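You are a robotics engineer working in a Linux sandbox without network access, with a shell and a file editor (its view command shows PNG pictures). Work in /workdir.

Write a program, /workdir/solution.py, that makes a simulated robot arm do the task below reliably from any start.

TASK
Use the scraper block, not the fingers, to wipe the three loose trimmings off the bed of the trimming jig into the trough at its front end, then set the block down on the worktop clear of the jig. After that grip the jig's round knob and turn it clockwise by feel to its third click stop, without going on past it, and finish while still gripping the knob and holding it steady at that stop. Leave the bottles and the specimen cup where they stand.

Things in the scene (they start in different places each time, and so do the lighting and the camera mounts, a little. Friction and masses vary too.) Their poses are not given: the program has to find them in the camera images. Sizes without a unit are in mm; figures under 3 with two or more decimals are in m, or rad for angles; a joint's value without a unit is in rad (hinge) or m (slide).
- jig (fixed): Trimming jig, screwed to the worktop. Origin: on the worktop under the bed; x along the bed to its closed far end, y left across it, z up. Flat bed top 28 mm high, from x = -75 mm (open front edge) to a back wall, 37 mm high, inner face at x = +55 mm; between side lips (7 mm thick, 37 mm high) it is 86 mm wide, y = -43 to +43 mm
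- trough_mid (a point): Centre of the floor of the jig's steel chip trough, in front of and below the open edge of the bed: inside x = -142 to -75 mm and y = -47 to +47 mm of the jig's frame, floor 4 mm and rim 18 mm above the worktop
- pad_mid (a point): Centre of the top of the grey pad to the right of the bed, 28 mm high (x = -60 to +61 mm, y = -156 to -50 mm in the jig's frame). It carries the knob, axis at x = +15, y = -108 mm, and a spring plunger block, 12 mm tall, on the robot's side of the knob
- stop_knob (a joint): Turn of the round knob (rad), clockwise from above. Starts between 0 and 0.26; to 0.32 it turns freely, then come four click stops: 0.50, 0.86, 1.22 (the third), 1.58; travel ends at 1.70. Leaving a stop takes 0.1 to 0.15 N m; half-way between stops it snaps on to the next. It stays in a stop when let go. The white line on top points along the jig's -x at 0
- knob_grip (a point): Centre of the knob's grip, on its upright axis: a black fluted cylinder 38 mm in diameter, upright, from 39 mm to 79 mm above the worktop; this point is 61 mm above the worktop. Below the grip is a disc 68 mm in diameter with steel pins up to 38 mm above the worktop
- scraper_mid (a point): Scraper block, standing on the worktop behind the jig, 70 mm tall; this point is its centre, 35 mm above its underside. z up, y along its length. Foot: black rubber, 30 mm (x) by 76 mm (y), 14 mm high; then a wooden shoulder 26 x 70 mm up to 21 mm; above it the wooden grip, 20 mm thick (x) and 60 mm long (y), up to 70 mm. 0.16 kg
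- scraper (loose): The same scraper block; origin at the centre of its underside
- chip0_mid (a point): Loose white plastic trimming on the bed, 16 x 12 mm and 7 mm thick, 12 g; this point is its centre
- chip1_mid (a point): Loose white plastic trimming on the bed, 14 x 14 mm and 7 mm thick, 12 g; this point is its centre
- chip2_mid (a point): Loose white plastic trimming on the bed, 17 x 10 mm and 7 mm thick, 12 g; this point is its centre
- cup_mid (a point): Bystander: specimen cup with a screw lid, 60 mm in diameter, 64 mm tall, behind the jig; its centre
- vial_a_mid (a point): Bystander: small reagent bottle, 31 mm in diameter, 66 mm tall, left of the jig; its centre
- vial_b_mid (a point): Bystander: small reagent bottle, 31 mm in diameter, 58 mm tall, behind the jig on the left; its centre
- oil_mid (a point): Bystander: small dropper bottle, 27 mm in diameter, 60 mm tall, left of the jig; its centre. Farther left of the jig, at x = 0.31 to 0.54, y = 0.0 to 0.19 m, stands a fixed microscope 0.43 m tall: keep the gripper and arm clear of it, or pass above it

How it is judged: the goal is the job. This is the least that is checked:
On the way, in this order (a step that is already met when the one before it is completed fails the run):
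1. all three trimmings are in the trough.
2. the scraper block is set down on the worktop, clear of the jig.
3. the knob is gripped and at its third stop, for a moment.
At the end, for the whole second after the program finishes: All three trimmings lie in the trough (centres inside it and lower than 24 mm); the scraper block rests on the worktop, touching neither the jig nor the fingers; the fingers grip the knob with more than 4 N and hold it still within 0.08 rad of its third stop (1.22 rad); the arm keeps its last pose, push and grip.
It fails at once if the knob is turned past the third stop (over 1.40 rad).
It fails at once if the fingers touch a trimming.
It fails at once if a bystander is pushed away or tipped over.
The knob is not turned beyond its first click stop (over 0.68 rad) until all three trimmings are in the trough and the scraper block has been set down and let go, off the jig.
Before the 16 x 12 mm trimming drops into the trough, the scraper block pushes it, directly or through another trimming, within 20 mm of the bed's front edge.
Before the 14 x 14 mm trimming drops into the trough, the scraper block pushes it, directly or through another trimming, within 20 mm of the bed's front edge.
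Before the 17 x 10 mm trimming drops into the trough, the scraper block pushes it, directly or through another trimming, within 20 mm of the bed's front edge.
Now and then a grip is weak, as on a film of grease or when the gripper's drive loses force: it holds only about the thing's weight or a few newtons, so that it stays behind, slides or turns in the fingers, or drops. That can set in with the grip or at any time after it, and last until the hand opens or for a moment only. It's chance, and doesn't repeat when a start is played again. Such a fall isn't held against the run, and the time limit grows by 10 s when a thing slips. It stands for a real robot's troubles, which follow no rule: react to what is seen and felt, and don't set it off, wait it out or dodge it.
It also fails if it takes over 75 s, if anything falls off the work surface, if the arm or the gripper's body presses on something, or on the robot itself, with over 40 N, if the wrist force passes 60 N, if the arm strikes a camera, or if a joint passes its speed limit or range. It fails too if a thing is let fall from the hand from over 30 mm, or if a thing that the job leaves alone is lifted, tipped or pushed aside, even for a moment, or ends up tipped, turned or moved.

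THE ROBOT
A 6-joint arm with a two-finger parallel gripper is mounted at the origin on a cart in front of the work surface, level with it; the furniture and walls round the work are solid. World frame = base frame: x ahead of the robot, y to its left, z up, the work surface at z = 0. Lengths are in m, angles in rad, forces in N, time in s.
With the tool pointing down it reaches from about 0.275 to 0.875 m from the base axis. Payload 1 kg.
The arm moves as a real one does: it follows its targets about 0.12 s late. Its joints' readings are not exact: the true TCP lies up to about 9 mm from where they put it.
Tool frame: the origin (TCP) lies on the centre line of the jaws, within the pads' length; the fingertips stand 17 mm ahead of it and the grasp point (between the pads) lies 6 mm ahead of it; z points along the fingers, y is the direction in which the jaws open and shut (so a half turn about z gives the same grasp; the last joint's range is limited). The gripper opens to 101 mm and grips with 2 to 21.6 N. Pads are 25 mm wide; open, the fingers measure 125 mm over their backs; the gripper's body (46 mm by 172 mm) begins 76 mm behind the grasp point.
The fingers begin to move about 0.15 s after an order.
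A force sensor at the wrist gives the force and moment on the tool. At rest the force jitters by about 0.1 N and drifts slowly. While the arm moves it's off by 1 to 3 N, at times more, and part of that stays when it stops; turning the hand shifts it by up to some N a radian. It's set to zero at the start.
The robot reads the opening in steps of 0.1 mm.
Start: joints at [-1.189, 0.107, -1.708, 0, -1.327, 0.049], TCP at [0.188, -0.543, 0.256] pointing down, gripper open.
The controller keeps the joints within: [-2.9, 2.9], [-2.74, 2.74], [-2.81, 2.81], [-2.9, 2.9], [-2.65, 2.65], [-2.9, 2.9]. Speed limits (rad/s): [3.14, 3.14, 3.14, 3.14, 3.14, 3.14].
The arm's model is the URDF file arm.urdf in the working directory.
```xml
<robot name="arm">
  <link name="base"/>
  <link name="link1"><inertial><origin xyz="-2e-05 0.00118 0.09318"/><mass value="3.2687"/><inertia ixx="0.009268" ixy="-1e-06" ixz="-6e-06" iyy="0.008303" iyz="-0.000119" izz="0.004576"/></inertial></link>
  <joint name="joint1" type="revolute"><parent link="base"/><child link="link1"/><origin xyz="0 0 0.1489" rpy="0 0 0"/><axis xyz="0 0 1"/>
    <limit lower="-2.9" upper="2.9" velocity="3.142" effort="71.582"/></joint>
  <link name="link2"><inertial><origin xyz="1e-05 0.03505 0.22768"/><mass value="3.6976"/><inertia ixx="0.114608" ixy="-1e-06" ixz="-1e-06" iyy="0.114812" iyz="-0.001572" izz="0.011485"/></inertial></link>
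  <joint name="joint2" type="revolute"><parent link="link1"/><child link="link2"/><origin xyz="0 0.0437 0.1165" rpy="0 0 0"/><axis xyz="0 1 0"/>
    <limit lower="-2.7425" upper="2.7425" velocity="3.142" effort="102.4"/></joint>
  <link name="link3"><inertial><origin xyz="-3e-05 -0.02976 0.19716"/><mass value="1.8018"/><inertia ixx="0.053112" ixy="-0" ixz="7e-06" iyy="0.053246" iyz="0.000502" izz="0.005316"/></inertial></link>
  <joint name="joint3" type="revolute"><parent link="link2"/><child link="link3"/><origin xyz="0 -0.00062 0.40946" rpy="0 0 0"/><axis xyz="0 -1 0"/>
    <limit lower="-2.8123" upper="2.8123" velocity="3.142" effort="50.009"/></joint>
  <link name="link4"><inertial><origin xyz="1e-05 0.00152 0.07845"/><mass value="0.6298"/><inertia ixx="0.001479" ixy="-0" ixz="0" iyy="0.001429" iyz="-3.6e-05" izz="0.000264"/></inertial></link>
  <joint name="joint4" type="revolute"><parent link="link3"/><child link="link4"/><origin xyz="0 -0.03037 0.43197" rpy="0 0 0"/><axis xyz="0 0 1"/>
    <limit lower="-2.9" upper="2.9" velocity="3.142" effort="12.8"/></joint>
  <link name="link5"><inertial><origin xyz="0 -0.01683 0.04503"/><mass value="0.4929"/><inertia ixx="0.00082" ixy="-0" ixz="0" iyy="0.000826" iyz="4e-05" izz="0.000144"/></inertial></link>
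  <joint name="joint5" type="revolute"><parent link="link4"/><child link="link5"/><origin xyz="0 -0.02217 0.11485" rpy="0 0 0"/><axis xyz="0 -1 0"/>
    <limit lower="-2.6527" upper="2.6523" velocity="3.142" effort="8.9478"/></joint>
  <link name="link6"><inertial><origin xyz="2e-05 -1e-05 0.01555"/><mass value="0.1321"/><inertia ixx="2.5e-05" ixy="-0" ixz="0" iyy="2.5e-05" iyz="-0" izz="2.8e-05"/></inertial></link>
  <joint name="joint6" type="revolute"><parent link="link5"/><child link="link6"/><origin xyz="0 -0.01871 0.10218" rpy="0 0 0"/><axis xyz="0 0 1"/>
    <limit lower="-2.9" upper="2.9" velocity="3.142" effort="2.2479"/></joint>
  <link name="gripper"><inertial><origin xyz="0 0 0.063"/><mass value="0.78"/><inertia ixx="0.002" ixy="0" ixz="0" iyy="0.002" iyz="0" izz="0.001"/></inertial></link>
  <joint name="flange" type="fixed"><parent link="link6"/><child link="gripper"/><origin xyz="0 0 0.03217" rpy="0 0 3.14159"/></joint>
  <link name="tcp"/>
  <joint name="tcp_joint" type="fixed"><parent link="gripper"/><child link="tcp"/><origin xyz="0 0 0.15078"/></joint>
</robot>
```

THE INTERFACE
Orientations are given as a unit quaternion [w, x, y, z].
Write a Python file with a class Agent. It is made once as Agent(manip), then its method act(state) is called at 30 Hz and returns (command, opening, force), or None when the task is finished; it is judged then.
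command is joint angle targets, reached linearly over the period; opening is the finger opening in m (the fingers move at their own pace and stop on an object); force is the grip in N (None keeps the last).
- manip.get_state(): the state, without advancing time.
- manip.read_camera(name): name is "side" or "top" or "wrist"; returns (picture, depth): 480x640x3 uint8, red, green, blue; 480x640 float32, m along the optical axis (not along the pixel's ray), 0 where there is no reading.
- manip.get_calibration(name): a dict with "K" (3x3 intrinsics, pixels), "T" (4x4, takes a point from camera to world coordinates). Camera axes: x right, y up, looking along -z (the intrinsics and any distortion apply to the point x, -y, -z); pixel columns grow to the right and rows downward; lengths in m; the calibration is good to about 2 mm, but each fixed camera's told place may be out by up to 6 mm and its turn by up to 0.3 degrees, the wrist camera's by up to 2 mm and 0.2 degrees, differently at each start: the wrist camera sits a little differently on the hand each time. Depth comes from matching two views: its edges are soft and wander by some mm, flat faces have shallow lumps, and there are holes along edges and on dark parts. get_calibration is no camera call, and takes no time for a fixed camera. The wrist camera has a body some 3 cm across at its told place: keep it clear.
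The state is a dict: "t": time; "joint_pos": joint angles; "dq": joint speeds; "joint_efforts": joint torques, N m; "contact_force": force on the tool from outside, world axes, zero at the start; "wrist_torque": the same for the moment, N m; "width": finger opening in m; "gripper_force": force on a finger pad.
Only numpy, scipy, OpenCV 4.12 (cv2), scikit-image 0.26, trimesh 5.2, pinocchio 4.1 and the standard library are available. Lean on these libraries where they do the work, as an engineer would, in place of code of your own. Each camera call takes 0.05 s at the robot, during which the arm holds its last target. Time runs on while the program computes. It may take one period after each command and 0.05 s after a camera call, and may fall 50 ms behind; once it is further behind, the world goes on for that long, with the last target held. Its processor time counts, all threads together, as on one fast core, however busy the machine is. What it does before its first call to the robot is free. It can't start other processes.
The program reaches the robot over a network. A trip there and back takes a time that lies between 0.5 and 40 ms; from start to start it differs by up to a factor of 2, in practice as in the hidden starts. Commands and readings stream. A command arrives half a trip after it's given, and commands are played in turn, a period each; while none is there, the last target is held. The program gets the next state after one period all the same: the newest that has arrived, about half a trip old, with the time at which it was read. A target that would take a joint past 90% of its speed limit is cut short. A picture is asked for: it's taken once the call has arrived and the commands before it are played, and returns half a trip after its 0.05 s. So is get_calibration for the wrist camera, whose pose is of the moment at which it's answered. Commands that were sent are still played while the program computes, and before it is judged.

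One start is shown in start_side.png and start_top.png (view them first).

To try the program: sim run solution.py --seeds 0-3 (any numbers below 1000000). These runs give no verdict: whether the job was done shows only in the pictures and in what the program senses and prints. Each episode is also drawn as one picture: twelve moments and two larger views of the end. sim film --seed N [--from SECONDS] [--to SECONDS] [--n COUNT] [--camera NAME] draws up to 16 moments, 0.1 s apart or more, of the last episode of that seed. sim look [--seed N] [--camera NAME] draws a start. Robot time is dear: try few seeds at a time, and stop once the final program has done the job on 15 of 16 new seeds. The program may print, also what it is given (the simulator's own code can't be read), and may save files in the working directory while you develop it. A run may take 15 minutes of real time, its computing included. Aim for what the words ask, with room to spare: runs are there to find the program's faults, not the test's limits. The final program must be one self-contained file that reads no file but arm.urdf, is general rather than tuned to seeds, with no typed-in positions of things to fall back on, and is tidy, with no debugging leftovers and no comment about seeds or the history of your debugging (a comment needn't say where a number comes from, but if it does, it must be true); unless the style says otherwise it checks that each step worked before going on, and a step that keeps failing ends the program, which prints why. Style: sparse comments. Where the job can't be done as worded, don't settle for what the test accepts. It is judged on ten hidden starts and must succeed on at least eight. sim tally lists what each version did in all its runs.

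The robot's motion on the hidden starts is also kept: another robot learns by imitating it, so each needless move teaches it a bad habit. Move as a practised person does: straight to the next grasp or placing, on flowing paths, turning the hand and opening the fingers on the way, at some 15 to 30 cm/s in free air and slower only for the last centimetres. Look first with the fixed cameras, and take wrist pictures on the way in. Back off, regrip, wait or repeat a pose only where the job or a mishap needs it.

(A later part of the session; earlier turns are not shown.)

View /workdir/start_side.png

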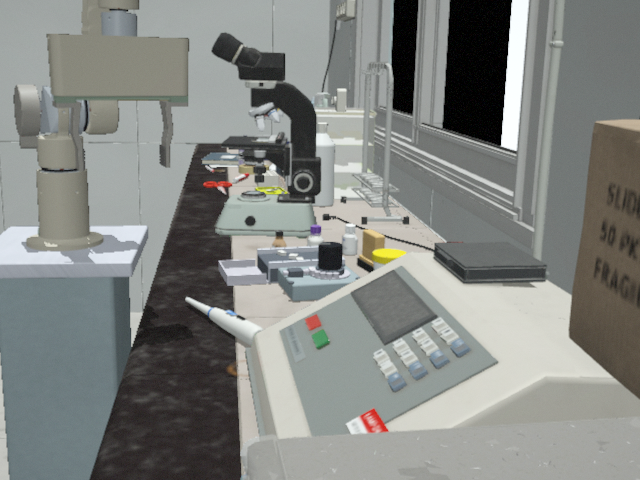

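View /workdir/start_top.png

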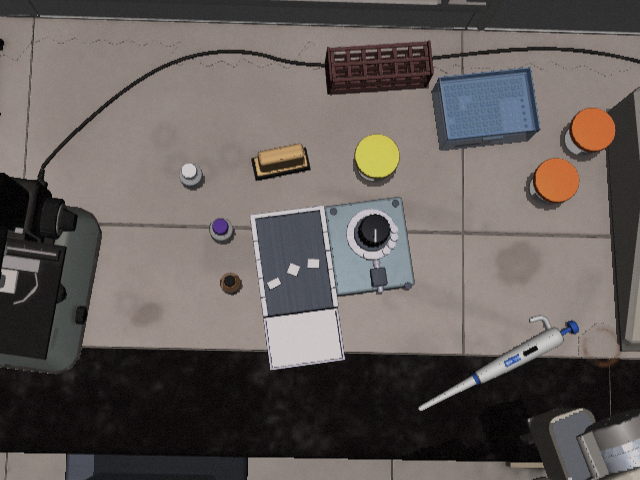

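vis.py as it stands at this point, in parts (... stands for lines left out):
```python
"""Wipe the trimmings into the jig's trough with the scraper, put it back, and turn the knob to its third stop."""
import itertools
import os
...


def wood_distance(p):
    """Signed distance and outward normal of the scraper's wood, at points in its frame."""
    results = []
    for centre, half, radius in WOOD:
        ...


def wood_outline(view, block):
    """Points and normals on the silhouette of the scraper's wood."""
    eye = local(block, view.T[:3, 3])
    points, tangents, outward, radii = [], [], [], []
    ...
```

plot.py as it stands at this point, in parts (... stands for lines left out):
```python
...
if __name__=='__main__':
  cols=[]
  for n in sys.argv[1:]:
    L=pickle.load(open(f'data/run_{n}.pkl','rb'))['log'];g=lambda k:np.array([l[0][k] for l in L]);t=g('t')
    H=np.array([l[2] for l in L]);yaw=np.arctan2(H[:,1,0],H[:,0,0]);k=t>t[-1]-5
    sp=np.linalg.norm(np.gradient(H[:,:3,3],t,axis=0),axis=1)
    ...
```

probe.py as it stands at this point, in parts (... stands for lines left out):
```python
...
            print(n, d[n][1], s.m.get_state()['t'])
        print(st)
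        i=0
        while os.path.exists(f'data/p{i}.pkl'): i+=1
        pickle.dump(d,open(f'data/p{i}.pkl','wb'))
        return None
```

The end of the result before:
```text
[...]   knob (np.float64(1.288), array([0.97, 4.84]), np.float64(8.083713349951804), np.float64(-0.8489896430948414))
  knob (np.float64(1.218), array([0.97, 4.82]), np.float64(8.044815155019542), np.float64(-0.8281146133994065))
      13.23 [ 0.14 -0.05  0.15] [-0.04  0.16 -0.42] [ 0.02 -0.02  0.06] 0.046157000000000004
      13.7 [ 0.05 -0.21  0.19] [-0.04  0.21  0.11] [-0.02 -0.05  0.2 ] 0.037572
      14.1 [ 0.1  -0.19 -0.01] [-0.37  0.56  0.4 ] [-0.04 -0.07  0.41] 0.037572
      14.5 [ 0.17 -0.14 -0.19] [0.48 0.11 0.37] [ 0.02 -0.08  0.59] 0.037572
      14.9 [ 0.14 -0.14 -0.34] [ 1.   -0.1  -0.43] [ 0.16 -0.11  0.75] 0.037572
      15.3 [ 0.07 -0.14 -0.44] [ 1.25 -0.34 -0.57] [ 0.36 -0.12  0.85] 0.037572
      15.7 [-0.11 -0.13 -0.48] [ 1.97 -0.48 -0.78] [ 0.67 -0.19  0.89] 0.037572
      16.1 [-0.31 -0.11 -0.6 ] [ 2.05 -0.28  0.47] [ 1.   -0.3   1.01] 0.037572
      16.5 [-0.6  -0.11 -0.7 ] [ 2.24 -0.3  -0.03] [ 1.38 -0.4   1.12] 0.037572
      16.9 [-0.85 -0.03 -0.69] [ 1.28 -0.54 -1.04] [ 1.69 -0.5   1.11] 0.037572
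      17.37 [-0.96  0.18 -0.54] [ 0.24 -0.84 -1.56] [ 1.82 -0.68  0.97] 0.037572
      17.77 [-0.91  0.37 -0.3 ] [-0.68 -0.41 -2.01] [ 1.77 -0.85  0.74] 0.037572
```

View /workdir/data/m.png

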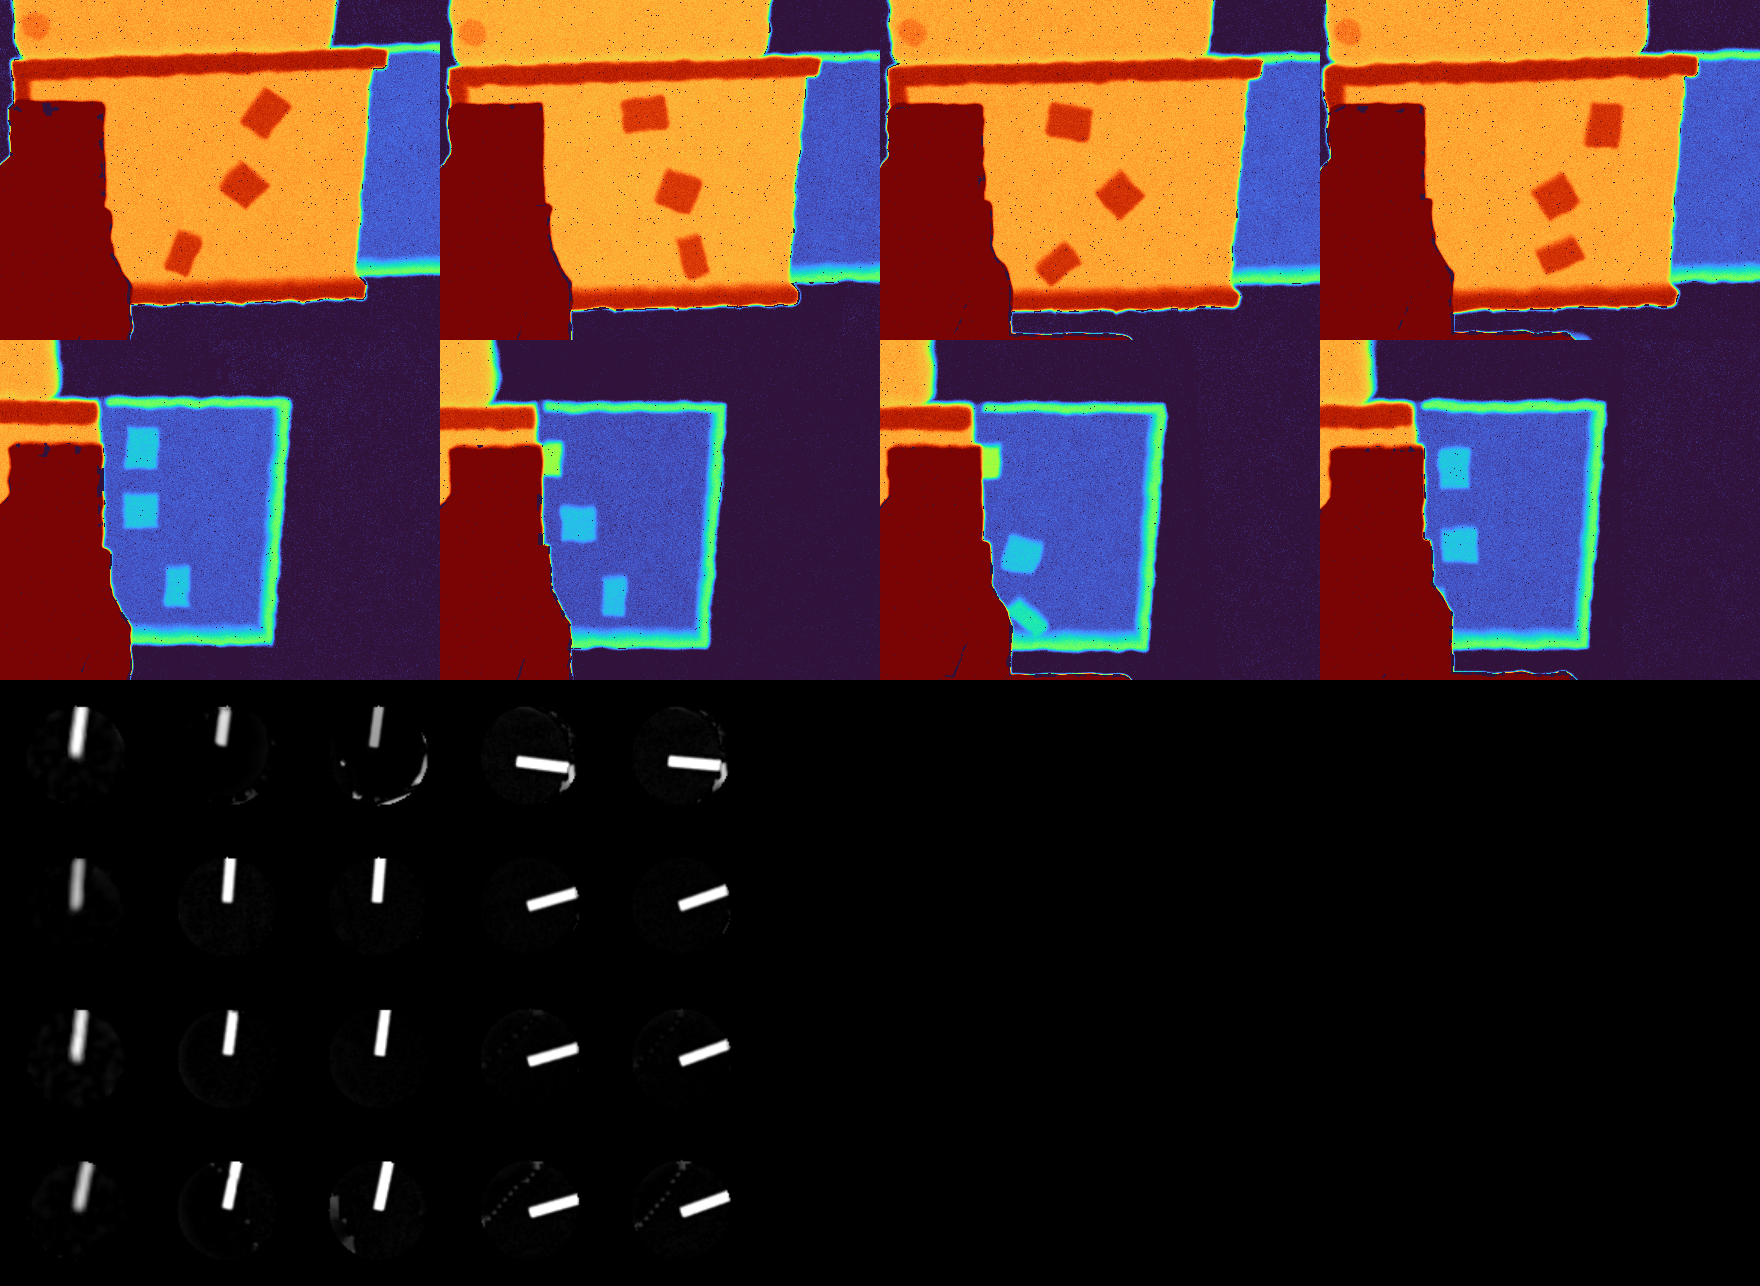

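```bash
cd /workdir; cat > solution.py <<'E'
"""Wipe the trimmings into the jig's trough with the scraper, put it back, and click the knob to its third stop."""
import itertools

import cv2
import numpy as np
import pinocchio as pin
from scipy.interpolate import CubicHermiteSpline

cv2.setNumThreads(1)

DT = 1 / 30
EXPOSURE = 0.05
ATTEMPTS = 5
UP = np.array([0.0, 0.0, 1.0])

# Jig, in its own frame
BED_Z, BED_FRONT, BED_BACK, BED_HALF = 0.028, -0.075, 0.055, 0.043
LIP_Z, JIG_BACK, JIG_LEFT, JIG_RIGHT, PAD_FRONT = 0.037, 0.061, 0.050, -0.156, -0.060
TROUGH_Z, TROUGH_FRONT, TROUGH_HALF = 0.004, -0.142, 0.047
KNOB_XY, KNOB_TOP, KNOB_GRIP_Z, KNOB_WIDTH = (0.015, -0.108), 0.079, 0.061, 0.038
STOPS = (0.50, 0.86, 1.22)
CHIP_VOLUME = 1.2e-6

# Scraper, in its own frame; the wooden parts are (centre, half size, edge radius)
WOOD = [(np.array([0, 0, 0.042]), np.array([0.010, 0.030, 0.028]), 0.003),
        (np.array([0, 0, 0.0175]), np.array([0.013, 0.035, 0.0035]), 0.001)]
FOOT_HALF, FOOT_HALF_LENGTH, GRIP_WIDTH = 0.015, 0.038, 0.020

# The hand frame is the TCP's, turned so that x lies along the jaws' travel and z points up the fingers
TCP_TO_HAND = np.array([[0, -1, 0, 0], [-1, 0, 0, 0], [0, 0, -1, 0], [0, 0, 0, 1.0]])
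FINGERTIP, GRASP_POINT, FINGER_THICKNESS, PAD_HALF = 0.017, 0.006, 0.012, 0.0125
GRIP_FORCE, WEAK_GRIP, BUMP_FORCE, CLICK_TORQUE = 21.6, 10.0, 10.0, 0.09
HOLD_Z, CARRY_Z, WIPE_Z, LOOK_Z = 0.044, LIP_Z + 0.007, BED_Z + 0.002, 0.135

ANY_WAY, STANDING, ON_WORKTOP = [0, 1, 2, 3, 4, 5], [0, 1, 2, 5], [0, 1, 5]


class Mishap(Exception):
    """A step went wrong and can be tried again."""


class Failure(Exception):
    """The job cannot go on."""


def pose(x, y, z, yaw=0.0, lean_x=0.0, lean_y=0.0):
    turn = pin.exp3(np.array([lean_x, lean_y, 0.0])) @ pin.exp3(yaw * UP)
    return pin.SE3(turn, np.array([x, y, z], float)).homogeneous


def coordinates(frame):
    axis = np.cross(UP, frame[:3, 2])
    lean = axis * slant(frame) / max(np.linalg.norm(axis), 1e-9)
    return np.r_[frame[:3, 3], heading(pin.exp3(-lean) @ frame[:3, :3]), lean[:2]]


def heading(frame):
    return np.arctan2(frame[1, 0], frame[0, 0])


def slant(frame):
    return np.arctan2(np.linalg.norm(frame[:2, 2]), frame[2, 2])


def apply(frame, points):
    return np.asarray(points, float) @ frame[:3, :3].T + frame[:3, 3]


def local(frame, points):
    return (np.asarray(points, float) - frame[:3, 3]) @ frame[:3, :3]


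def unit(v):
    return v / np.linalg.norm(v, axis=-1, keepdims=True)


def robust_solve(A, b, scale, damping=1e-6):
    x = np.zeros(A.shape[1])
    for k in (4, 2, 1, 1):
        w = 1 / (1 + ((b - A @ x) / (k * scale)) ** 2) ** 2
        x = np.linalg.solve(A.T @ (A * w[:, None]) + damping * np.eye(len(x)), A.T @ (w * b))
    return x


def nudge(frame, points, normals, gaps, free, scale):
    """Move a frame, along its free axes, so that its points close their gaps along their normals."""
    centre, lever = 0.035 * UP, 0.03
    normals = normals @ frame[:3, :3]
    A = np.c_[normals, np.cross(local(frame, points) - centre, normals) / lever]
    x = np.zeros(6)
    x[free] = robust_solve(A[:, free], gaps, scale, 0.02)
    turn = pin.exp3(x[3:] / lever)
    return frame @ pin.SE3(turn, centre - turn @ centre + x[:3]).homogeneous


def blobs(mask, least):
    count, labels, stats, _ = cv2.connectedComponentsWithStats(mask.astype(np.uint8))
    return [labels == i for i in range(1, count) if stats[i, cv2.CC_STAT_AREA] >= least]


class View:
    def __init__(self, rgb, depth, K, T):
        self.rgb, self.depth, self.K, self.T = rgb, np.where(depth > 0, depth, np.nan), K, T
        red, green, blue = cv2.split(cv2.GaussianBlur(rgb, (3, 3), 0).astype(np.float32))
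        self.light = red + green + blue + 30
        self.warmth = (red - blue) / self.light

    def points(self, step):
        v, u = np.mgrid[:480:step, :640:step]
        z, K = self.depth[::step, ::step], self.K
        return apply(self.T, np.stack([(u - K[0, 2]) / K[0, 0] * z, (K[1, 2] - v) / K[1, 1] * z, -z], -1))

    def sample(self, image, points):
        p = local(self.T, points) * [1, -1, -1]
        uv = (p @ self.K.T)[..., :2] / p[..., 2:]
        return cv2.remap(image, uv.astype(np.float32), None, cv2.INTER_LINEAR, borderValue=np.nan)

    def flatten(self, frame, x, y):
        """A grid in the frame's xy plane, and the picture's brightness on it."""
        grid = np.stack(np.meshgrid(x, y, [0.0], indexing='ij'), -1)[:, :, 0]
        return grid[..., :2], self.sample(self.light, apply(frame, grid))

    def sees(self, points):
        return self.sample(self.depth, points[None])[0] > -local(self.T, points)[:, 2] - 0.005

    def wood(self, step):
        hue = cv2.cvtColor(self.rgb, cv2.COLOR_RGB2HSV)[..., 0]
        mask = (self.warmth > 0.1) & (hue > 6) & (hue < 23)
        return cv2.erode(mask.astype(np.uint8), np.ones((3, 3)))[::step, ::step] > 0

    def edge_normals(self, points, tangents, outward):
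        normals = unit(np.cross(tangents, points - self.T[:3, 3]))
        return normals * np.sign(np.sum(normals * outward, 1, keepdims=True))

    def find_edges(self, image, points, normals, reach, contrast):
        """Distance along each normal to the image's steepest fall, and whether there is one."""
        step = 0.7 * np.linalg.norm(points[0] - self.T[:3, 3]) / self.K[0, 0]
        s = step * np.arange(-int(reach / step) - 4, int(reach / step) + 5)
        profile = self.sample(image, points[:, None] + s[:, None] * normals[:, None])
        fall = np.nan_to_num(profile[:, :-4] - profile[:, 4:])
        i = fall[:, 1:-1].argmax(1) + 1
        a, b, c = (fall[np.arange(len(i)), i + k] for k in (-1, 0, 1))
        found = (b > contrast) & (b >= a) & (b >= c)
        return s[i + 2] + found * step * 0.5 * (c - a) / np.maximum(2 * b - a - c, 1e-6), found


def fit_worktop(view, jig=None):
    """Slopes in x and y, and height at the origin, of the worktop as this view has it."""
    p = view.points(8).reshape(-1, 3)
    p = p[np.abs(p[:, 2]) < 0.02]
    if jig is not None:
        x, y, _ = local(jig, p).T
        p = p[(x < TROUGH_FRONT - 0.02) | (x > BED_FRONT + 0.02) | (np.abs(y) > TROUGH_HALF + 0.02)]
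    if len(p) < 300:
        raise Mishap('the worktop is not in view')
    level = np.median(p[:, 2])
    return robust_solve(np.c_[p[:, :2], np.ones(len(p))], p[:, 2] - level, 0.002) + level * UP


def lip_outline():
    """Points, tangents and outward directions round the bright tops of the lips and the back wall."""
    corners = np.c_[[BED_FRONT, JIG_BACK, JIG_BACK, BED_FRONT, BED_FRONT, BED_BACK, BED_BACK, BED_FRONT],
                    [-JIG_LEFT, -JIG_LEFT, JIG_LEFT, JIG_LEFT, BED_HALF, BED_HALF, -BED_HALF, -BED_HALF],
                    np.full(8, LIP_Z)]
    points, tangents = [], []
    for a, b in zip(corners, np.roll(corners, -1, 0)):
        n = int(np.linalg.norm(b - a) / 0.0035)
        points.extend(np.linspace(a, b, n + 2)[1:-1])
        tangents.extend([unit(b - a)] * n)
    return np.array(points), np.array(tangents), np.cross(tangents, UP)


LIP_OUTLINE = lip_outline()


def search_jig(view, jig, reach):
    """Shift the jig to where its lips and back wall best cover bright stripes in the picture."""
    n = round(reach * 1000)
    grid, flat = view.flatten(jig @ pose(0, 0, LIP_Z), np.arange(-85 - n, 73 + n) / 1000,
                              np.arange(-60 - n, 61 + n) / 1000)
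    flat, (x, y) = np.log(flat), np.moveaxis(grid[n:-n, n:-n], 2, 0)
    wall = (np.abs(x - (BED_BACK + JIG_BACK) / 2) < 0.0015) & (np.abs(y) < JIG_LEFT)
    lips = (np.abs(np.abs(y) - (BED_HALF + JIG_LEFT) / 2) < 0.001) & (x > BED_FRONT) & (x < JIG_BACK)
    score = 0
    for axis, stripes in enumerate((wall, lips)):
        ridge = np.nan_to_num(flat - np.maximum(np.roll(flat, 6, axis), np.roll(flat, -6, axis)))
        score = score + cv2.matchTemplate(ridge.clip(0, 0.3), stripes.astype(np.float32), cv2.TM_CCORR)
    return jig @ pose(*(np.array(np.unravel_index(score.argmax(), score.shape)) - n) / 1000, 0)


def fit_jig(view, jig, free=ON_WORKTOP):
    points, tangents, outward = LIP_OUTLINE
    for reach in (0.004, 0.003, 0.0015):
        p = apply(jig, points)
        normals = view.edge_normals(p, tangents @ jig[:3, :3].T, outward @ jig[:3, :3].T)
        gaps, found = view.find_edges(view.light, p, normals, reach, 25)
        jig = nudge(jig, p[found], normals[found], gaps[found], free, reach / 3)
    good, across = found & (np.abs(gaps) < 0.0012), np.abs(tangents[:, 1]) > 0.5
    if good[~across].sum() >= 35 and (0 not in free or good[across].sum() >= 12):
        return jig


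def survey_jig(view):
    """Match the raised outline of the bed and pad to a height map."""
    cell, size = 0.003, 240
    p = view.points(1).reshape(-1, 3)
    p = p[np.isfinite(p[:, 2])]
    corner = np.median(p[:, :2], 0) - cell * size / 2
    total, count = (np.histogram2d(*((p[:, :2] - corner) / cell).T, size, [(0, size)] * 2, weights=w)[0]
                    for w in (p[:, 2], None))
    height = (total / np.maximum(count, 1)).clip(0, BED_Z).astype(np.float32)
    grid, middle = np.mgrid[-40:41, -50:51] * cell, (JIG_LEFT + JIG_RIGHT) / 2
    matches = []
    for yaw in np.radians(np.arange(-39, 40, 3)):
        x = np.cos(yaw) * grid[0] + np.sin(yaw) * grid[1]
        y = np.cos(yaw) * grid[1] - np.sin(yaw) * grid[0] + middle
        shape = (x > np.where(y < -JIG_LEFT, PAD_FRONT, BED_FRONT)) & (x < JIG_BACK) & (y > JIG_RIGHT) & (y < JIG_LEFT)
        score = cv2.matchTemplate(height, shape.astype(np.float32) * BED_Z, cv2.TM_SQDIFF)
        at = np.unravel_index(score.argmin(), score.shape)
        matches.append((score[at], *(corner + (np.array(at) + [40.5, 50.5]) * cell), yaw))
    _, x, y, yaw = min(matches)
    return fit_jig(view, search_jig(view, pose(x, y, 0, yaw) @ pose(0, -middle, 0), 0.01))


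def wood_distance(p):
    """Signed distance and outward normal of the scraper's wood, at points in its frame."""
    parts = []
    for centre, half, radius in WOOD:
        d = np.abs(p - centre) - half + radius
        deepest = d.max(1, keepdims=True)
        out = np.where(deepest > 0, np.maximum(d, 0), d == deepest)
        distance = np.where(deepest > 0, np.linalg.norm(out, axis=1, keepdims=True), deepest) - radius
        parts.append(np.c_[distance, unit(out) * np.sign(p - centre)])
    nearest = np.where(parts[0][:, :1] < parts[1][:, :1], *parts)
    return nearest[:, 0], nearest[:, 1:]


def wood_edges():
    """Rows of: point, tangent, the normals of the two faces that meet there, radius."""
    rows, axes = [], np.eye(3)
    for (centre, half, radius), i, j, k in itertools.product(WOOD, range(3), (-1, 1), (-1, 1)):
        core, a, b = half - radius, j * axes[i - 1], k * axes[i - 2]
        rows += [np.r_[centre + (a + b) * core + s * axes[i], axes[i], a, b, radius]
                 for s in np.arange(0.001 - core[i], core[i], 0.002)]
    return np.array(rows)


WOOD_EDGES = wood_edges()


def wood_outline(view, block):
    """Points and normals on the silhouette of the scraper's wood."""
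    eye = local(block, view.T[:3, 3])
    points, _, a, b, _ = np.split(WOOD_EDGES, [3, 6, 9, 12], 1)
    on_rim = np.sum(a * (eye - points), 1) * np.sum(b * (eye - points), 1) < 0
    points, tangents, a, b, radius = np.split(WOOD_EDGES[on_rim], [3, 6, 9, 12], 1)
    points = apply(block, points)
    normals = view.edge_normals(points, tangents @ block[:3, :3].T, (a + b) @ block[:3, :3].T)
    points = points + radius * normals
    rays = local(block, points + 0.0012 * normals) - eye
    clear = np.ones(len(points), bool)
    for centre, half, _ in WOOD:
        near, far = np.sort([(centre + k * half - eye) / rays for k in (-1, 1)], 0)
        clear &= near.max(1) > far.min(1) - 0.002
    return points[clear], normals[clear]


def fit_scraper(view, block, cloud, free):
    """Refine the scraper's pose from its silhouette and depth points; also rate the fit from 0 to 1."""
    cloud = cloud[::max(1, len(cloud) // 60)]
    for reach in (0.008, 0.006, 0.004, 0.003, 0.002, 0.0015):
        p, normals = wood_outline(view, block)
        gaps, found = view.find_edges(view.warmth, p, normals, reach, 0.03)
        shown = view.sees(p + (found * gaps + 0.002)[:, None] * normals)
        found &= shown
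        distance, facing = wood_distance(local(block, cloud))
        block = nudge(block, np.r_[p[found], cloud], np.r_[normals[found], facing @ block[:3, :3].T],
                      np.r_[gaps[found], distance], free, reach / 3)
    edges = np.sum(found & (np.abs(gaps) < 0.0012)) / max(shown.sum(), 30)
    tolerance = 0.012 * np.linalg.norm(block[:3, 3] - view.T[:3, 3])
    return block, edges * np.mean(np.abs(distance) < tolerance)


def guess_scraper(cloud, pitches):
    """Poses that put the scraper's wood, pitched about its length, roughly on these points."""
    length = np.linalg.eigh(np.cov(cloud[:, :2].T))[1][:, 1]
    for pitch, quarter in itertools.product(pitches, (0, 1)):
        yaw = (np.arctan2(length[1], length[0]) + quarter * np.pi / 2) % np.pi - np.pi / 2
        block = pose(*cloud.mean(0), yaw) @ pose(0, 0, 0, 0, 0, pitch) @ pose(0, 0, -0.042)
        block[2, 3] -= 0.008 + 0.014 * np.cos(pitch)
        yield block


def survey_scraper(view, jig):
    p = view.points(1)
    near = np.linalg.norm(p[..., :2] - jig[:2, 3], axis=2) < 0.25
    fits = [fit_scraper(view, pose(*block[:2, 3], 0, heading(block)), p[blob], ON_WORKTOP)
            for blob in blobs(view.wood(1) & near & (p[..., 2] > 0.05), 100) for block in guess_scraper(p[blob], [0])]
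    block, rating = max(fits, key=lambda fit: fit[1], default=(None, 0))
    if rating > 0.5:
        return block


def track_scraper(view, jig, expected, free=ANY_WAY):
    """The scraper's pose in a wrist view, searched more widely if it is not where expected."""
    p = view.points(5)
    near = np.linalg.norm(p[..., :2] - expected[:2, 3], axis=2) < 0.1
    parts = blobs(view.wood(5) & near & (p[..., 2] > jig[2, 3] + 0.008), 40)
    if not parts:
        return None
    cloud = min((p[part] for part in parts), key=lambda c: np.linalg.norm(c.mean(0) - apply(expected, 0.05 * UP)))
    block, rating = fit_scraper(view, expected, cloud, free)
    if rating < 0.6:
        fits = [fit_scraper(view, fit_scraper(view, guess, cloud, ANY_WAY)[0], cloud, ANY_WAY)
                for guess in (expected, *guess_scraper(cloud, np.radians([0, -40, 40, -85, 85])))]
        block, rating = max(fits, key=lambda fit: fit[1])
    if rating > 0.5:
        return block if block[0, 0] * block[1, 1] >= 0 and block[1, 1] > 0 else block @ pose(0, 0, 0, np.pi)


def rearmost_trimming(view, jig):
    """How far back the white patches on the dark bed reach."""
    grid, flat = view.flatten(jig @ pose(0, 0, BED_Z + 0.007), np.arange(BED_FRONT + 0.005, BED_BACK - 0.005, 0.001),
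                              np.arange(0.003 - BED_HALF, BED_HALF - 0.003, 0.001))
    chips = blobs(flat > (np.median(flat) + np.percentile(flat, 98)) / 2, 60)
    return max((grid[chip][:, 0].max() for chip in chips), default=None)


def count_trimmings(view, jig):
    """How many lie on the bed and how many in the trough, by the volume that stands proud of each."""
    x, y, z = np.moveaxis(local(jig, view.points(2)), 2, 0)
    area = (2 * view.depth[::2, ::2] / view.K[0, 0]) ** 2
    counts = []
    for front, back, half, floor, tallest in ((BED_FRONT, BED_BACK, BED_HALF, BED_Z, 0.009),
                                              (TROUGH_FRONT, BED_FRONT, TROUGH_HALF, TROUGH_Z, 0.021)):
        inside = (x > front + 0.003) & (x < back - 0.002) & (np.abs(y) < half - 0.003)
        proud = inside & (z > floor + 0.004) & (z < floor + tallest)
        proud = cv2.morphologyEx(proud.astype(np.uint8), cv2.MORPH_CLOSE, np.ones((2, 2))) & inside
        proud = cv2.morphologyEx(proud, cv2.MORPH_OPEN, np.ones((4, 4)))
        volumes = [np.sum((area * (z - floor))[blob]) / CHIP_VOLUME for blob in blobs(proud, 30)]
        counts.append(sum(max(1, round(volume + 0.2)) for volume in volumes if volume > 0.25))
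    return counts


def read_knob(view, jig):
    """Direction of the knob's white line, clockwise from the jig's -x."""
    span = np.arange(-50, 51) * 0.0005
    grid, flat = view.flatten(jig @ pose(*KNOB_XY, KNOB_TOP), span, span)
    radius = np.linalg.norm(grid, axis=2)
    if np.isnan(flat[radius < 0.018]).any():
        return None
    ridge = cv2.morphologyEx(np.nan_to_num(np.log(flat)), cv2.MORPH_TOPHAT,
                             cv2.getStructuringElement(cv2.MORPH_ELLIPSE, (13, 13)))
    threshold = max(0.2, 0.5 * np.percentile(ridge[radius < 0.012], 98))
    for blob in sorted(blobs((ridge > threshold) & (radius < 0.015), 50), key=np.sum, reverse=True):
        spread, axes = np.linalg.eigh(np.cov(grid[blob].T))
        along, middle = axes[:, 1], grid[blob].mean(0)
        if spread[1] > 5 * spread[0] and abs(middle @ axes[:, 0]) < 0.006:
            angle = (np.arctan2(along[1], -along[0]) + 0.7) % np.pi - 0.7
            if middle @ [-np.cos(angle), np.sin(angle)] > 0:
                return angle


class Arm:
    def __init__(self):
        self.model = pin.buildModelFromUrdf('arm.urdf')
        self.data = self.model.createData()
        self.tcp = self.model.getFrameId('tcp')

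    def forward(self, q):
        pin.framesForwardKinematics(self.model, self.data, q)
        return self.data.oMf[self.tcp].homogeneous @ TCP_TO_HAND

    def inverse(self, hand, q):
        for _ in range(4):
            now = self.forward(q)
            error = np.r_[hand[:3, 3] - now[:3, 3], pin.log3(hand[:3, :3] @ now[:3, :3].T)]
            J = pin.computeFrameJacobian(self.model, self.data, q, self.tcp, pin.LOCAL_WORLD_ALIGNED)
            q = q + np.linalg.solve(J, error)
        return q


class Path:
    """The hand's target, as a sum of smooth strokes that may overlap in time."""
    ALL, ACROSS, HEIGHT, YAW = [0, 1, 2, 3, 4, 5], [0, 1, 3, 4, 5], [2], [3]

    def __init__(self, start):
        self.at, self.goal, self.strokes = start.copy(), start.copy(), []

    def add(self, goal, axes=ALL, speed=0.27, least=0.4):
        delta = np.zeros(6)
        delta[axes] = (goal - self.goal)[axes]
        cruise = max(np.linalg.norm(delta[:3]) / speed, np.linalg.norm(delta[3:]) / 1.2)
        n = round(max(cruise + min(cruise, 0.5), least) / DT)
        from_ends = np.minimum(np.arange(n), np.arange(n)[::-1]) + 0.5
        pace = np.sin(np.pi / 2 * np.minimum(from_ends / min(n / 2, 0.5 / DT), 1)) ** 2
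        self.strokes.append(list(np.outer(pace / pace.sum(), delta)))
        self.goal = self.goal + delta

    def shift(self, delta):
        self.at, self.goal = self.at + delta, self.goal + delta

    def step(self):
        self.at = self.at + sum(stroke.pop(0) for stroke in self.strokes)
        self.strokes = [stroke for stroke in self.strokes if stroke]

    def time_left(self):
        return DT * max(map(len, self.strokes), default=0)


class Agent:
    def __init__(self, manip):
        self.manip, self.arm = manip, Arm()
        self.lean = np.zeros(3)  # how the hand really leans, beyond what the joints report
        self.opening = 0.1
        self.held = None  # the scraper's pose in the hand frame
        self.wiped = False
        self.steps = self.job()

    def act(self, state):
        self.state = state
        try:
            next(self.steps)
        except StopIteration:
            return None
        except (Failure, Mishap) as reason:
            print(f'Stopping: {reason}')
            return None
        self.path.step()
        self.q = self.arm.inverse(pose(*self.path.at), self.q)
        return self.q, self.opening, GRIP_FORCE

    def job(self):
        self.survey()
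        yield from self.reach_scraper()
        yield from self.use_scraper()
        yield from self.reach_knob()
        yield from self.set_knob()
        print('Done: trimmings in the trough, scraper set down, knob held at its third stop')

    # Sensing

    def hand(self, q):
        hand = self.arm.forward(q)
        hand[:3, :3] = pin.exp3(self.lean) @ hand[:3, :3]
        return hand

    def measured(self):
        return coordinates(self.arm.forward(self.state['joint_pos']))

    def look(self):
        before = self.state
        rgb, depth = self.manip.read_camera('wrist')
        after = self.state = self.manip.get_state()
        t, q, dq = ([state[key] for state in (before, after)] for key in ('t', 'joint_pos', 'dq'))
        self.q_seen = CubicHermiteSpline(t, q, dq)(max(t[1] - EXPOSURE, t[0])) if t[1] > t[0] else q[1]
        return View(rgb, depth, self.K, self.hand(self.q_seen) @ self.mount)

    def survey(self):
        self.q = self.state['joint_pos'].copy()
        self.path = Path(self.measured())
        top, wrist = self.manip.get_calibration('top'), self.manip.get_calibration('wrist')
        self.K, self.mount = wrist['K'], np.linalg.inv(self.hand(self.manip.get_state()['joint_pos'])) @ wrist['T']
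        for _ in range(ATTEMPTS):
            view = View(*self.manip.read_camera('top'), top['K'], top['T'])
            plane = fit_worktop(view)
            view.T = pose(0, 0, -plane[2], 0, -plane[1], plane[0]) @ view.T
            self.jig = survey_jig(view)
            if self.jig is None:
                continue
            self.block, rear = survey_scraper(view, self.jig), rearmost_trimming(view, self.jig)
            if self.block is not None and rear is not None:
                self.landing = min(rear + FOOT_HALF + 0.012, (rear + BED_BACK) / 2)
                self.home = local(self.jig, self.block[:3, 3])[:2]
                self.angle = read_knob(view, self.jig)
                return
        raise Failure('the top camera does not show the jig, the trimmings and the scraper')

    def register(self, view):
        """Carry the top camera's scene over into the arm's own coordinates."""
        plane = fit_worktop(view, self.jig)
        self.lean += [-plane[1], plane[0], 0]
        hand = self.hand(self.q_seen)
        view.T = hand @ self.mount
        level = pose(*self.jig[:2, 3], plane @ [*hand[:2, 3], 1], heading(self.jig))
        jig = fit_jig(view, search_jig(view, level, 0.025))
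        if jig is None:
            raise Mishap('the wrist camera does not show the jig')
        block = track_scraper(view, jig, jig @ np.linalg.inv(self.jig) @ self.block, STANDING)
        if block is None:
            raise Mishap('the wrist camera does not show the scraper')
        self.jig, self.block = jig, block

    def check_hold(self, view):
        hand = self.hand(self.q_seen)
        block = track_scraper(view, self.jig, hand @ self.held)
        if block is None:
            raise Mishap('the scraper is not to be seen in the hand')
        self.block, held = block, np.linalg.inv(hand) @ block
        change = np.linalg.inv(self.held) @ held
        self.held = held
        if np.linalg.norm(change[1:3, 3]) > 0.004 or abs(change[2, 1]) > 0.06:
            raise Mishap('the scraper has slid in the fingers')

    def gripping(self, width):
        return abs(self.state['width'] - width) < 0.004 and self.state['gripper_force'] > WEAK_GRIP

    def block_on_jig(self):
        return coordinates(np.linalg.inv(self.jig) @ self.block)

    # Moving

    def go(self, hand, axes=Path.ALL, **pace):
        self.path.add(coordinates(hand) - np.r_[0, 0, 0, 0, self.lean[:2]], axes, **pace)

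    def bring(self, x, y, z, axes=Path.ALL, **pace):
        """Move the held scraper to this place in the jig's frame, upright and square to the jig."""
        self.go(self.jig @ pose(x, y, z) @ np.linalg.inv(self.held), axes, **pace)

    def halt(self):
        self.path = Path(self.path.at)
        self.path.add(self.measured(), least=0.15, speed=0.4)

    def follow(self, time_left=0.0):
        while self.path.time_left() > time_left + 1e-6:
            yield
            if np.linalg.norm(self.state['contact_force']) > BUMP_FORCE:
                raise Mishap('the hand has run into something')
            if self.held is not None and not self.gripping(GRIP_WIDTH):
                raise Mishap('the grip on the scraper has given way')

    def settle(self, seconds=0.0):
        while self.path.time_left() > 0:
            yield
        for _ in range(round(seconds / DT)):
            yield

    def close_on(self, width):
        self.opening = 0.0
        for _ in range(round(1.0 / DT)):
            yield
            if self.gripping(width):
                yield
                return
        raise Mishap('the fingers have no firm grip')

    def open_to(self, opening):
        self.opening, self.held = opening, None
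        for _ in range(round(1.0 / DT)):
            yield
            if self.state['width'] > opening - 0.01:
                return
        raise Failure('the fingers do not open')

    # The scraper

    def over_block(self, height):
        return pose(*apply(self.block, HOLD_Z * UP)[:2], height, heading(self.block))

    def reach_scraper(self):
        self.opening = 0.07
        self.go(self.over_block(LOOK_Z))
        yield from self.follow(0.3)
        self.go(self.over_block(LOOK_Z - 0.03), Path.HEIGHT, least=0.9)
        yield from self.follow(0.7)
        for attempt in range(ATTEMPTS):
            try:
                return self.register(self.look())
            except Mishap as mishap:
                print(f'Looking again: {mishap}')
                self.go(self.over_block(LOOK_Z + 0.02 * attempt) @ pose(-0.02, -0.01 * attempt, 0))
                yield from self.settle(0.15)
        raise Failure('the wrist camera does not show the jig and the scraper')

    def use_scraper(self):
        for _ in range(ATTEMPTS):
            try:
                yield from self.grasp_scraper()
                if not self.wiped:
                    yield from self.wipe()
                yield from self.put_back()
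            except Mishap as mishap:
                print(f'Recovering: {mishap}')
                yield from self.recover_scraper()
            x, _, z = self.block_on_jig()[:3]
            if self.wiped and x > JIG_BACK + FOOT_HALF + 0.02 and abs(z) < 0.004 and slant(self.block) < 0.1:
                return
        raise Failure('the scraper could not be held long enough to ' + ('put it back' if self.wiped else 'wipe'))

    def grasp_scraper(self):
        opening = GRIP_WIDTH + 0.026
        hand = self.over_block(apply(self.block, HOLD_Z * UP)[2])
        reach = opening / 2 + FINGER_THICKNESS
        corners = local(self.jig, apply(hand, [(-reach, side * PAD_HALF, 0) for side in (-1, 1)]))
        if corners[:, 0].min() < JIG_BACK + 0.003:
            hand[2, 3] = max(hand[2, 3], self.jig[2, 3] + LIP_Z + FINGERTIP + 0.004)
        self.opening = opening
        self.go(hand, Path.ACROSS, speed=0.15)
        if np.linalg.norm((self.path.goal - self.path.at)[:2]) > 0.008:
            yield from self.follow(0.25)
        self.go(hand, Path.HEIGHT, speed=0.13, least=0.5)
        yield from self.follow(0.07)
        yield from self.close_on(GRIP_WIDTH)
        _, y, z, _, roll, _ = coordinates(np.linalg.inv(self.hand(self.state['joint_pos'])) @ self.block)
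        self.held = pose(0, y, z, 0, roll)

    def lift(self):
        self.bring(*self.block_on_jig()[:2], CARRY_Z, Path.HEIGHT, speed=0.14)
        yield from self.follow(0.12)

    def wipe(self):
        x, y, z = self.block_on_jig()[:3]
        on_bed = x < BED_BACK - FOOT_HALF and abs(y) < 0.007 and abs(z - BED_Z) < 0.004
        if not on_bed:
            yield from self.lift()
        for _ in range(ATTEMPTS):
            if on_bed:
                self.bring(x, 0, WIPE_Z)
                yield from self.follow()
            else:
                yield from self.land()
            self.bring(BED_FRONT + FOOT_HALF - 0.004, 0, WIPE_Z, speed=0.085)
            yield from self.follow()
            self.bring(BED_FRONT + FOOT_HALF + 0.022, 0, CARRY_Z, speed=0.12)
            yield from self.follow(0.05)
            view = self.look()
            left, caught = count_trimmings(view, self.jig)
            self.wiped = left == 0 and caught >= 3
            self.check_hold(view)
            if self.wiped:
                return
            print(f'Wiping again: {left} trimmings seen on the bed, {caught} in the trough')
            on_bed = False
        raise Failure('the trimmings are not all in the trough')

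    def land(self):
        self.bring(self.landing, 0, CARRY_Z, Path.ACROSS, speed=0.2)
        yield
        self.check_hold(self.look())
        yield from self.follow(0.05)
        view = self.look()
        self.check_hold(view)
        jig = fit_jig(view, self.jig, [1, 5])
        self.jig = self.jig if jig is None else jig
        self.bring(self.landing, 0, WIPE_Z, Path.ACROSS, least=0.25)
        self.bring(self.landing, 0, WIPE_Z, Path.HEIGHT, least=0.5)
        yield from self.follow(0.15)

    def put_back(self):
        if self.path.time_left() == 0:
            yield from self.lift()
            self.check_hold(self.look())
        self.bring(*self.home, CARRY_Z, speed=0.22)
        yield from self.follow(0.3)
        self.bring(*self.home, 0.004, Path.HEIGHT, speed=0.14)
        yield from self.follow(0.25)
        self.bring(*self.home, -0.001, Path.HEIGHT, least=0.45)
        yield from self.follow()
        expected = self.hand(self.q) @ self.held
        yield from self.open_to(GRIP_WIDTH + 0.026)
        self.block = track_scraper(self.look(), self.jig, expected)
        if self.block is None:
            self.block = expected
            raise Mishap('the scraper is not where it was set down')

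    def recover_scraper(self):
        """Rest the scraper on the bed or worktop if it is still in the fingers, let go, and find it anew."""
        self.halt()
        yield from self.settle(0.25)
        if self.held is not None:
            self.block = self.hand(self.state['joint_pos']) @ self.held
        block = track_scraper(self.look(), self.jig, self.block)
        self.block = self.block if block is None else block
        if self.held is not None and abs(self.state['width'] - GRIP_WIDTH) < 0.006:
            yield from self.rest_scraper()
        yield from self.open_to(GRIP_WIDTH + 0.03)
        for attempt in range(ATTEMPTS):
            block = track_scraper(self.look(), self.jig, self.block)
            if block is not None:
                self.block = block
                if slant(block) < 0.15:
                    return
                if attempt:
                    break
            self.opening = 0.07
            self.go(pose(0, 0, self.jig[2, 3] + LOOK_Z + 0.02 * attempt), Path.HEIGHT)
            yield from self.settle(0.2)
        else:
            raise Failure('the scraper is lost')
        if slant(self.block) > 0.5:
            raise Failure('the scraper has fallen over')

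    def rest_scraper(self):
        self.held = np.linalg.inv(self.hand(self.q_seen)) @ self.block
        x, y, z = self.block_on_jig()[:3]
        over_jig = x < JIG_BACK + FOOT_HALF + 0.002 and z > BED_Z - 0.005
        floor = BED_Z if over_jig else 0.0
        if z < floor + 0.002:
            return
        place = (min(x, self.landing), 0) if over_jig else self.home
        self.bring(*place, z, Path.ACROSS, speed=0.1)
        yield from self.settle()
        self.bring(*place, floor, Path.HEIGHT, speed=0.06)
        while self.path.time_left() > 0 and self.state['contact_force'][2] < 4:
            yield
        self.block = self.jig @ pose(*place, floor)
        self.path = Path(self.path.at)

    # The knob

    def at_knob(self, z, angle):
        """Hand pose on the knob's axis, turned so that the rest of the turn is about centred on the jig's heading."""
        return self.jig @ pose(*KNOB_XY, z, 0.35 - angle)

    def reach_knob(self):
        above = self.at_knob(KNOB_TOP + FINGERTIP + 0.016, 0)
        self.go(above, Path.HEIGHT, speed=0.22)
        yield from self.follow(0.3)
        self.opening = KNOB_WIDTH + 0.026
        self.go(above, Path.ACROSS)
        yield from self.follow(0.15)
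        self.go(self.at_knob(KNOB_GRIP_Z + GRASP_POINT, 0), Path.HEIGHT, least=0.8)
        yield from self.follow(0.7)
        angle = read_knob(self.look(), self.jig)
        self.angle = self.angle if angle is None else angle
        yield from self.follow(0.1)

    def set_knob(self):
        for _ in range(ATTEMPTS):
            try:
                yield from self.close_on(KNOB_WIDTH)
                if self.angle is None:
                    self.angle = read_knob(self.look(), self.jig)
                if self.angle is None:
                    raise Mishap("the knob's line cannot be read")
                if self.angle > STOPS[-1] + 0.17:
                    raise Failure('the knob is beyond its third stop')
                if self.angle < STOPS[-1] - 0.035:
                    yield from self.click_knob()
                elif self.angle > STOPS[-1] + 0.035:
                    self.path.add(self.path.goal + self.angle - STOPS[-1], Path.YAW)
                for _ in range(8):
                    yield from self.yield_to_knob()
                angle = read_knob(self.look(), self.jig)
                if angle is not None and abs(angle - STOPS[-1]) > 0.05:
                    raise Mishap(f'the knob stands at {angle:.2f} rad')
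                if not self.gripping(KNOB_WIDTH):
                    raise Mishap('the grip on the knob has given way')
                return
            except Mishap as mishap:
                print(f'Gripping the knob again: {mishap}')
                self.halt()
                yield from self.open_to(KNOB_WIDTH + 0.02)
                self.angle = read_knob(self.look(), self.jig)
                self.go(self.at_knob(KNOB_GRIP_Z + GRASP_POINT, self.angle or 0))
                yield from self.follow(0.1)
        raise Failure('the knob could not be brought to its third stop')

    def yield_to_knob(self):
        """One period in which the hand's target drifts to where the knob's fixed axis holds it."""
        self.path.shift(np.r_[0.1 * (self.measured() - self.path.at)[:2], 0, 0, 0, 0])
        yield

    def click_knob(self):
        """Turn on from stop to stop; each is felt as a sudden rise of the torque."""
        zero = self.angle + self.measured()[3]
        speed, now = 0.0, self.angle
        for stop in STOPS:
            if stop < self.angle + 0.08 and stop != STOPS[-1]:
                continue
            lowest = np.inf
            while self.state['wrist_torque'][2] < lowest + CLICK_TORQUE:
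                if now > max(stop - 0.2, self.angle + 0.015):
                    lowest = min(lowest, self.state['wrist_torque'][2])
                to_go = STOPS[-1] - 0.02 - (zero - self.path.at[3])
                speed = min(speed + 2 * DT, 0.65, np.sqrt(0.12 ** 2 + 2.5 * max(to_go, 0)))
                self.path.shift(np.r_[0, 0, 0, -speed * DT, 0, 0])
                yield from self.yield_to_knob()
                before, now = now, zero - self.measured()[3]
                if now > stop + 0.07:
                    raise Mishap('a click has not come')
                if not self.gripping(KNOB_WIDTH):
                    raise Mishap('the grip on the knob has given way')
            error = (before + now) / 2 - stop
            if abs(error) > 0.07:
                raise Mishap('a click has come early')
            zero, now = zero - error, now - error
        self.path.add(np.full(6, zero - STOPS[-1]), Path.YAW, least=0.15)
E
cat > t6.py <<'E'
exec(open('solution.py').read())
import pickle,time,glob
np.set_printoptions(precision=2,suppress=True,linewidth=160)
f6=lambda T:None if T is None else np.r_[T[:3,3]*1000,np.degrees(pin.log3(T[:3,:3]))]
of=fit_scraper
def fit_scraper(*a):
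    r=of(*a);R.append(round(r[1],2));return r
for n in ('40278','47662','78729','71905'):
    d=pickle.load(open(f'data/run_{n}.pkl','rb'));V=[];R=[]
    for w in d['views']:
        v=View(w['rgb'],w['depth'],w['K'],w['T']);v.hand=w.get('hand');V.append(v)
    t=time.time();j=survey_jig(V[0]);S=survey_scraper(V[0],j);print(n,f6(j),f6(S),R,rearmost_trimming(V[0],j),time.time()-t)
    t=time.time();z0=fit_worktop(V[1],j)@[*V[1].hand[:2,3],1];J=fit_jig(V[1],search_jig(V[1],pose(0,0,z0)@j,.025));R=[]
    S=track_scraper(V[1],J,J@np.linalg.inv(j)@S,STANDING);print(f6(J),f6(S),R,time.time()-t)
    for v in V[2:6]:
        t=time.time();R=[];S=track_scraper(v,J,v.hand@pose(0,0,-.045))
        J2=fit_jig(v,J,[1,5])
        print('  inhand',f6(np.linalg.inv(v.hand)@S),R,'jig',None if J2 is None else f6(np.linalg.inv(J)@J2)[[0,1,5]],count_trimmings(v,J),round(time.time()-t,3))
    print([read_knob(V[0],j)]+[read_knob(v,J) for v in V[6:]])
for i in (0,1):
    (p,z),c=pickle.load(open(f'data/p{i}.pkl','rb'))['top'];view=View(p,z,c['K'],c['T']);plane=fit_worktop(view);view.T = pose(0, 0, -plane[2], 0, -plane[1], plane[0]) @ view.T
    R=[];j=survey_jig(view);print(fit_worktop(view)*1e3,f6(j),f6(survey_scraper(view,j)),R,rearmost_trimming(view,j))
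E
python t6.py
```

```text
40278 [ 464.9  -253.78    0.      0.     -0.     -9.44] [ 588.67 -264.79    0.      0.     -0.    -28.24] [np.float64(0.97), np.float64(0.02)] 0.005000000000000074 0.15488576889038086
[ 465.11 -256.99    4.26    0.     -0.    -10.01] [ 588.06 -270.14    4.27    0.     -0.    -29.09] [np.float64(0.99)] 0.019392967224121094
  inhand [  0.09  -0.76 -45.66  -0.33   0.14   0.23] [np.float64(1.0)] jig [ 0.   -1.31  0.19] [0, 0] 0.018
  inhand [  0.19  -0.45 -45.38   0.22   0.03  -0.01] [np.float64(0.98)] jig [-0.   -1.92  0.16] [1, 0] 0.019
  inhand [  0.28  -0.73 -45.59  -0.3    0.03  -0.07] [np.float64(0.96)] jig [ 0.   -2.54 -0.  ] [0, 0] 0.016
  inhand [  0.29  -0.68 -45.49  -0.13  -0.03  -0.07] [np.float64(1.0)] jig [-0.   -1.89  0.02] [0, 2] 0.017
[np.float64(0.1427972829284131), np.float64(0.13848878597382985), np.float64(0.14633687974328213), np.float64(1.6982620318179642), np.float64(1.6514135974617956)]
47662 [ 450.06 -264.37    0.      0.      0.      1.78] [ 566.68 -263.1     0.      0.     -0.    -12.8 ] [np.float64(1.0), np.float64(0.01)] -0.003999999999999934 0.14508867263793945
[ 452.77 -264.02    7.      0.      0.      1.34] [ 568.56 -263.72    6.3     0.     -0.    -13.81] [np.float64(0.98)] 0.017425537109375
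  inhand [  0.31   0.38 -46.75   0.16  -0.02   0.63] [np.float64(1.0)] jig [-0.   -0.1  -0.42] [1, 0] 0.018
  inhand [  0.31   0.25 -46.52  -0.05  -0.11   0.57] [np.float64(0.98)] jig [ 0.   -0.13  0.37] [2, 0] 0.016
  inhand [  0.22   0.32 -46.72   0.09   0.09   0.66] [np.float64(0.95)] jig [-0.   -0.71 -0.36] [0, 1] 0.016
  inhand [  0.33   0.24 -46.58   0.01  -0.04   0.61] [np.float64(1.0)] jig [-0.   -0.2   0.23] [0, 2] 0.015
[np.float64(0.06135262026663513), np.float64(0.0916424642921646), np.float64(0.09433215501581915), np.float64(1.2943448030097924), np.float64(1.2296155218821818)]
78729 [ 496.12 -240.43    0.      0.     -0.     -9.95] [ 617.29 -266.73    0.      0.     -0.    -24.21] [np.float64(1.0), np.float64(0.01)] 0.007000000000000076 0.1172487735748291
[ 504.16 -246.46    2.64    0.     -0.    -10.  ] [ 625.41 -273.1     2.5     0.     -0.    -24.43] [np.float64(0.98)] 0.015671968460083008
  inhand [  0.58   0.17 -45.24  -0.06  -0.03   0.46] [np.float64(0.98)] jig [-0.   -0.14  0.06] [1, 0] 0.017
  inhand [  0.48   0.23 -45.38   0.15   0.09   0.55] [np.float64(0.98)] jig [-0.   -0.04 -0.  ] [1, 0] 0.016
  inhand [  0.7    0.   -45.49  -0.56  -0.07   0.42] [np.float64(0.98)] jig [ 0.   -0.37 -0.1 ] [0, 3] 0.017
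  inhand [  0.67   0.13 -45.27  -0.06  -0.07   0.46] [np.float64(0.98)] jig [ 0.   -0.2   0.02] [0, 2] 0.016
[np.float64(0.1302232449966384), np.float64(0.12839920167925833), np.float64(0.1335039341010109), np.float64(1.2912552095715586), np.float64(1.2241862480626446)]
71905 [ 491.44 -223.01    0.      0.     -0.     -5.11] [ 606.04 -237.61    0.      0.     -0.    -24.5 ] [np.float64(0.97), np.float64(0.02)] -0.016999999999999946 0.14151954650878906
[ 495.4  -227.7     3.47    0.     -0.     -5.57] [ 609.81 -243.52    3.41    0.     -0.    -24.94] [np.float64(0.99)] 0.02279806137084961
  inhand [  0.08   0.22 -45.37  -0.39  -0.12   0.39] [np.float64(0.98)] jig [ 0.   -0.07  0.18] [0, 0] 0.022
  inhand [  0.17   0.36 -45.53  -0.08  -0.11   0.15] [np.float64(1.0)] jig [-0.   -0.24  0.16] [0, 0] 0.023
  inhand [ -0.02   0.41 -45.41  -0.06   0.06   0.5 ] [np.float64(0.98)] jig [ 0.   -1.06 -0.03] [0, 0] 0.023
  inhand [  0.18   0.33 -45.24  -0.21  -0.17   0.26] [np.float64(0.98)] jig [ 0.   -0.67  0.02] [0, 1] 0.023
[np.float64(0.20630819782217402), np.float64(0.20769319799954822), np.float64(0.20700794328969785), np.float64(1.290600025973114), np.float64(1.220970983281022)]
[0.1  0.42 0.01] [ 472.59 -205.8     0.      0.      0.     10.37] [ 590.69 -187.35    0.      0.      0.      5.49] [np.float64(0.99), np.float64(0.07)] -0.011999999999999941
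[-0.07  0.01  0.09] [ 485.07 -256.9     0.      0.     -0.    -11.32] [ 612.52 -265.81    0.      0.     -0.     -3.34] [np.float64(1.0), np.float64(0.01)] 0.003000000000000072
```

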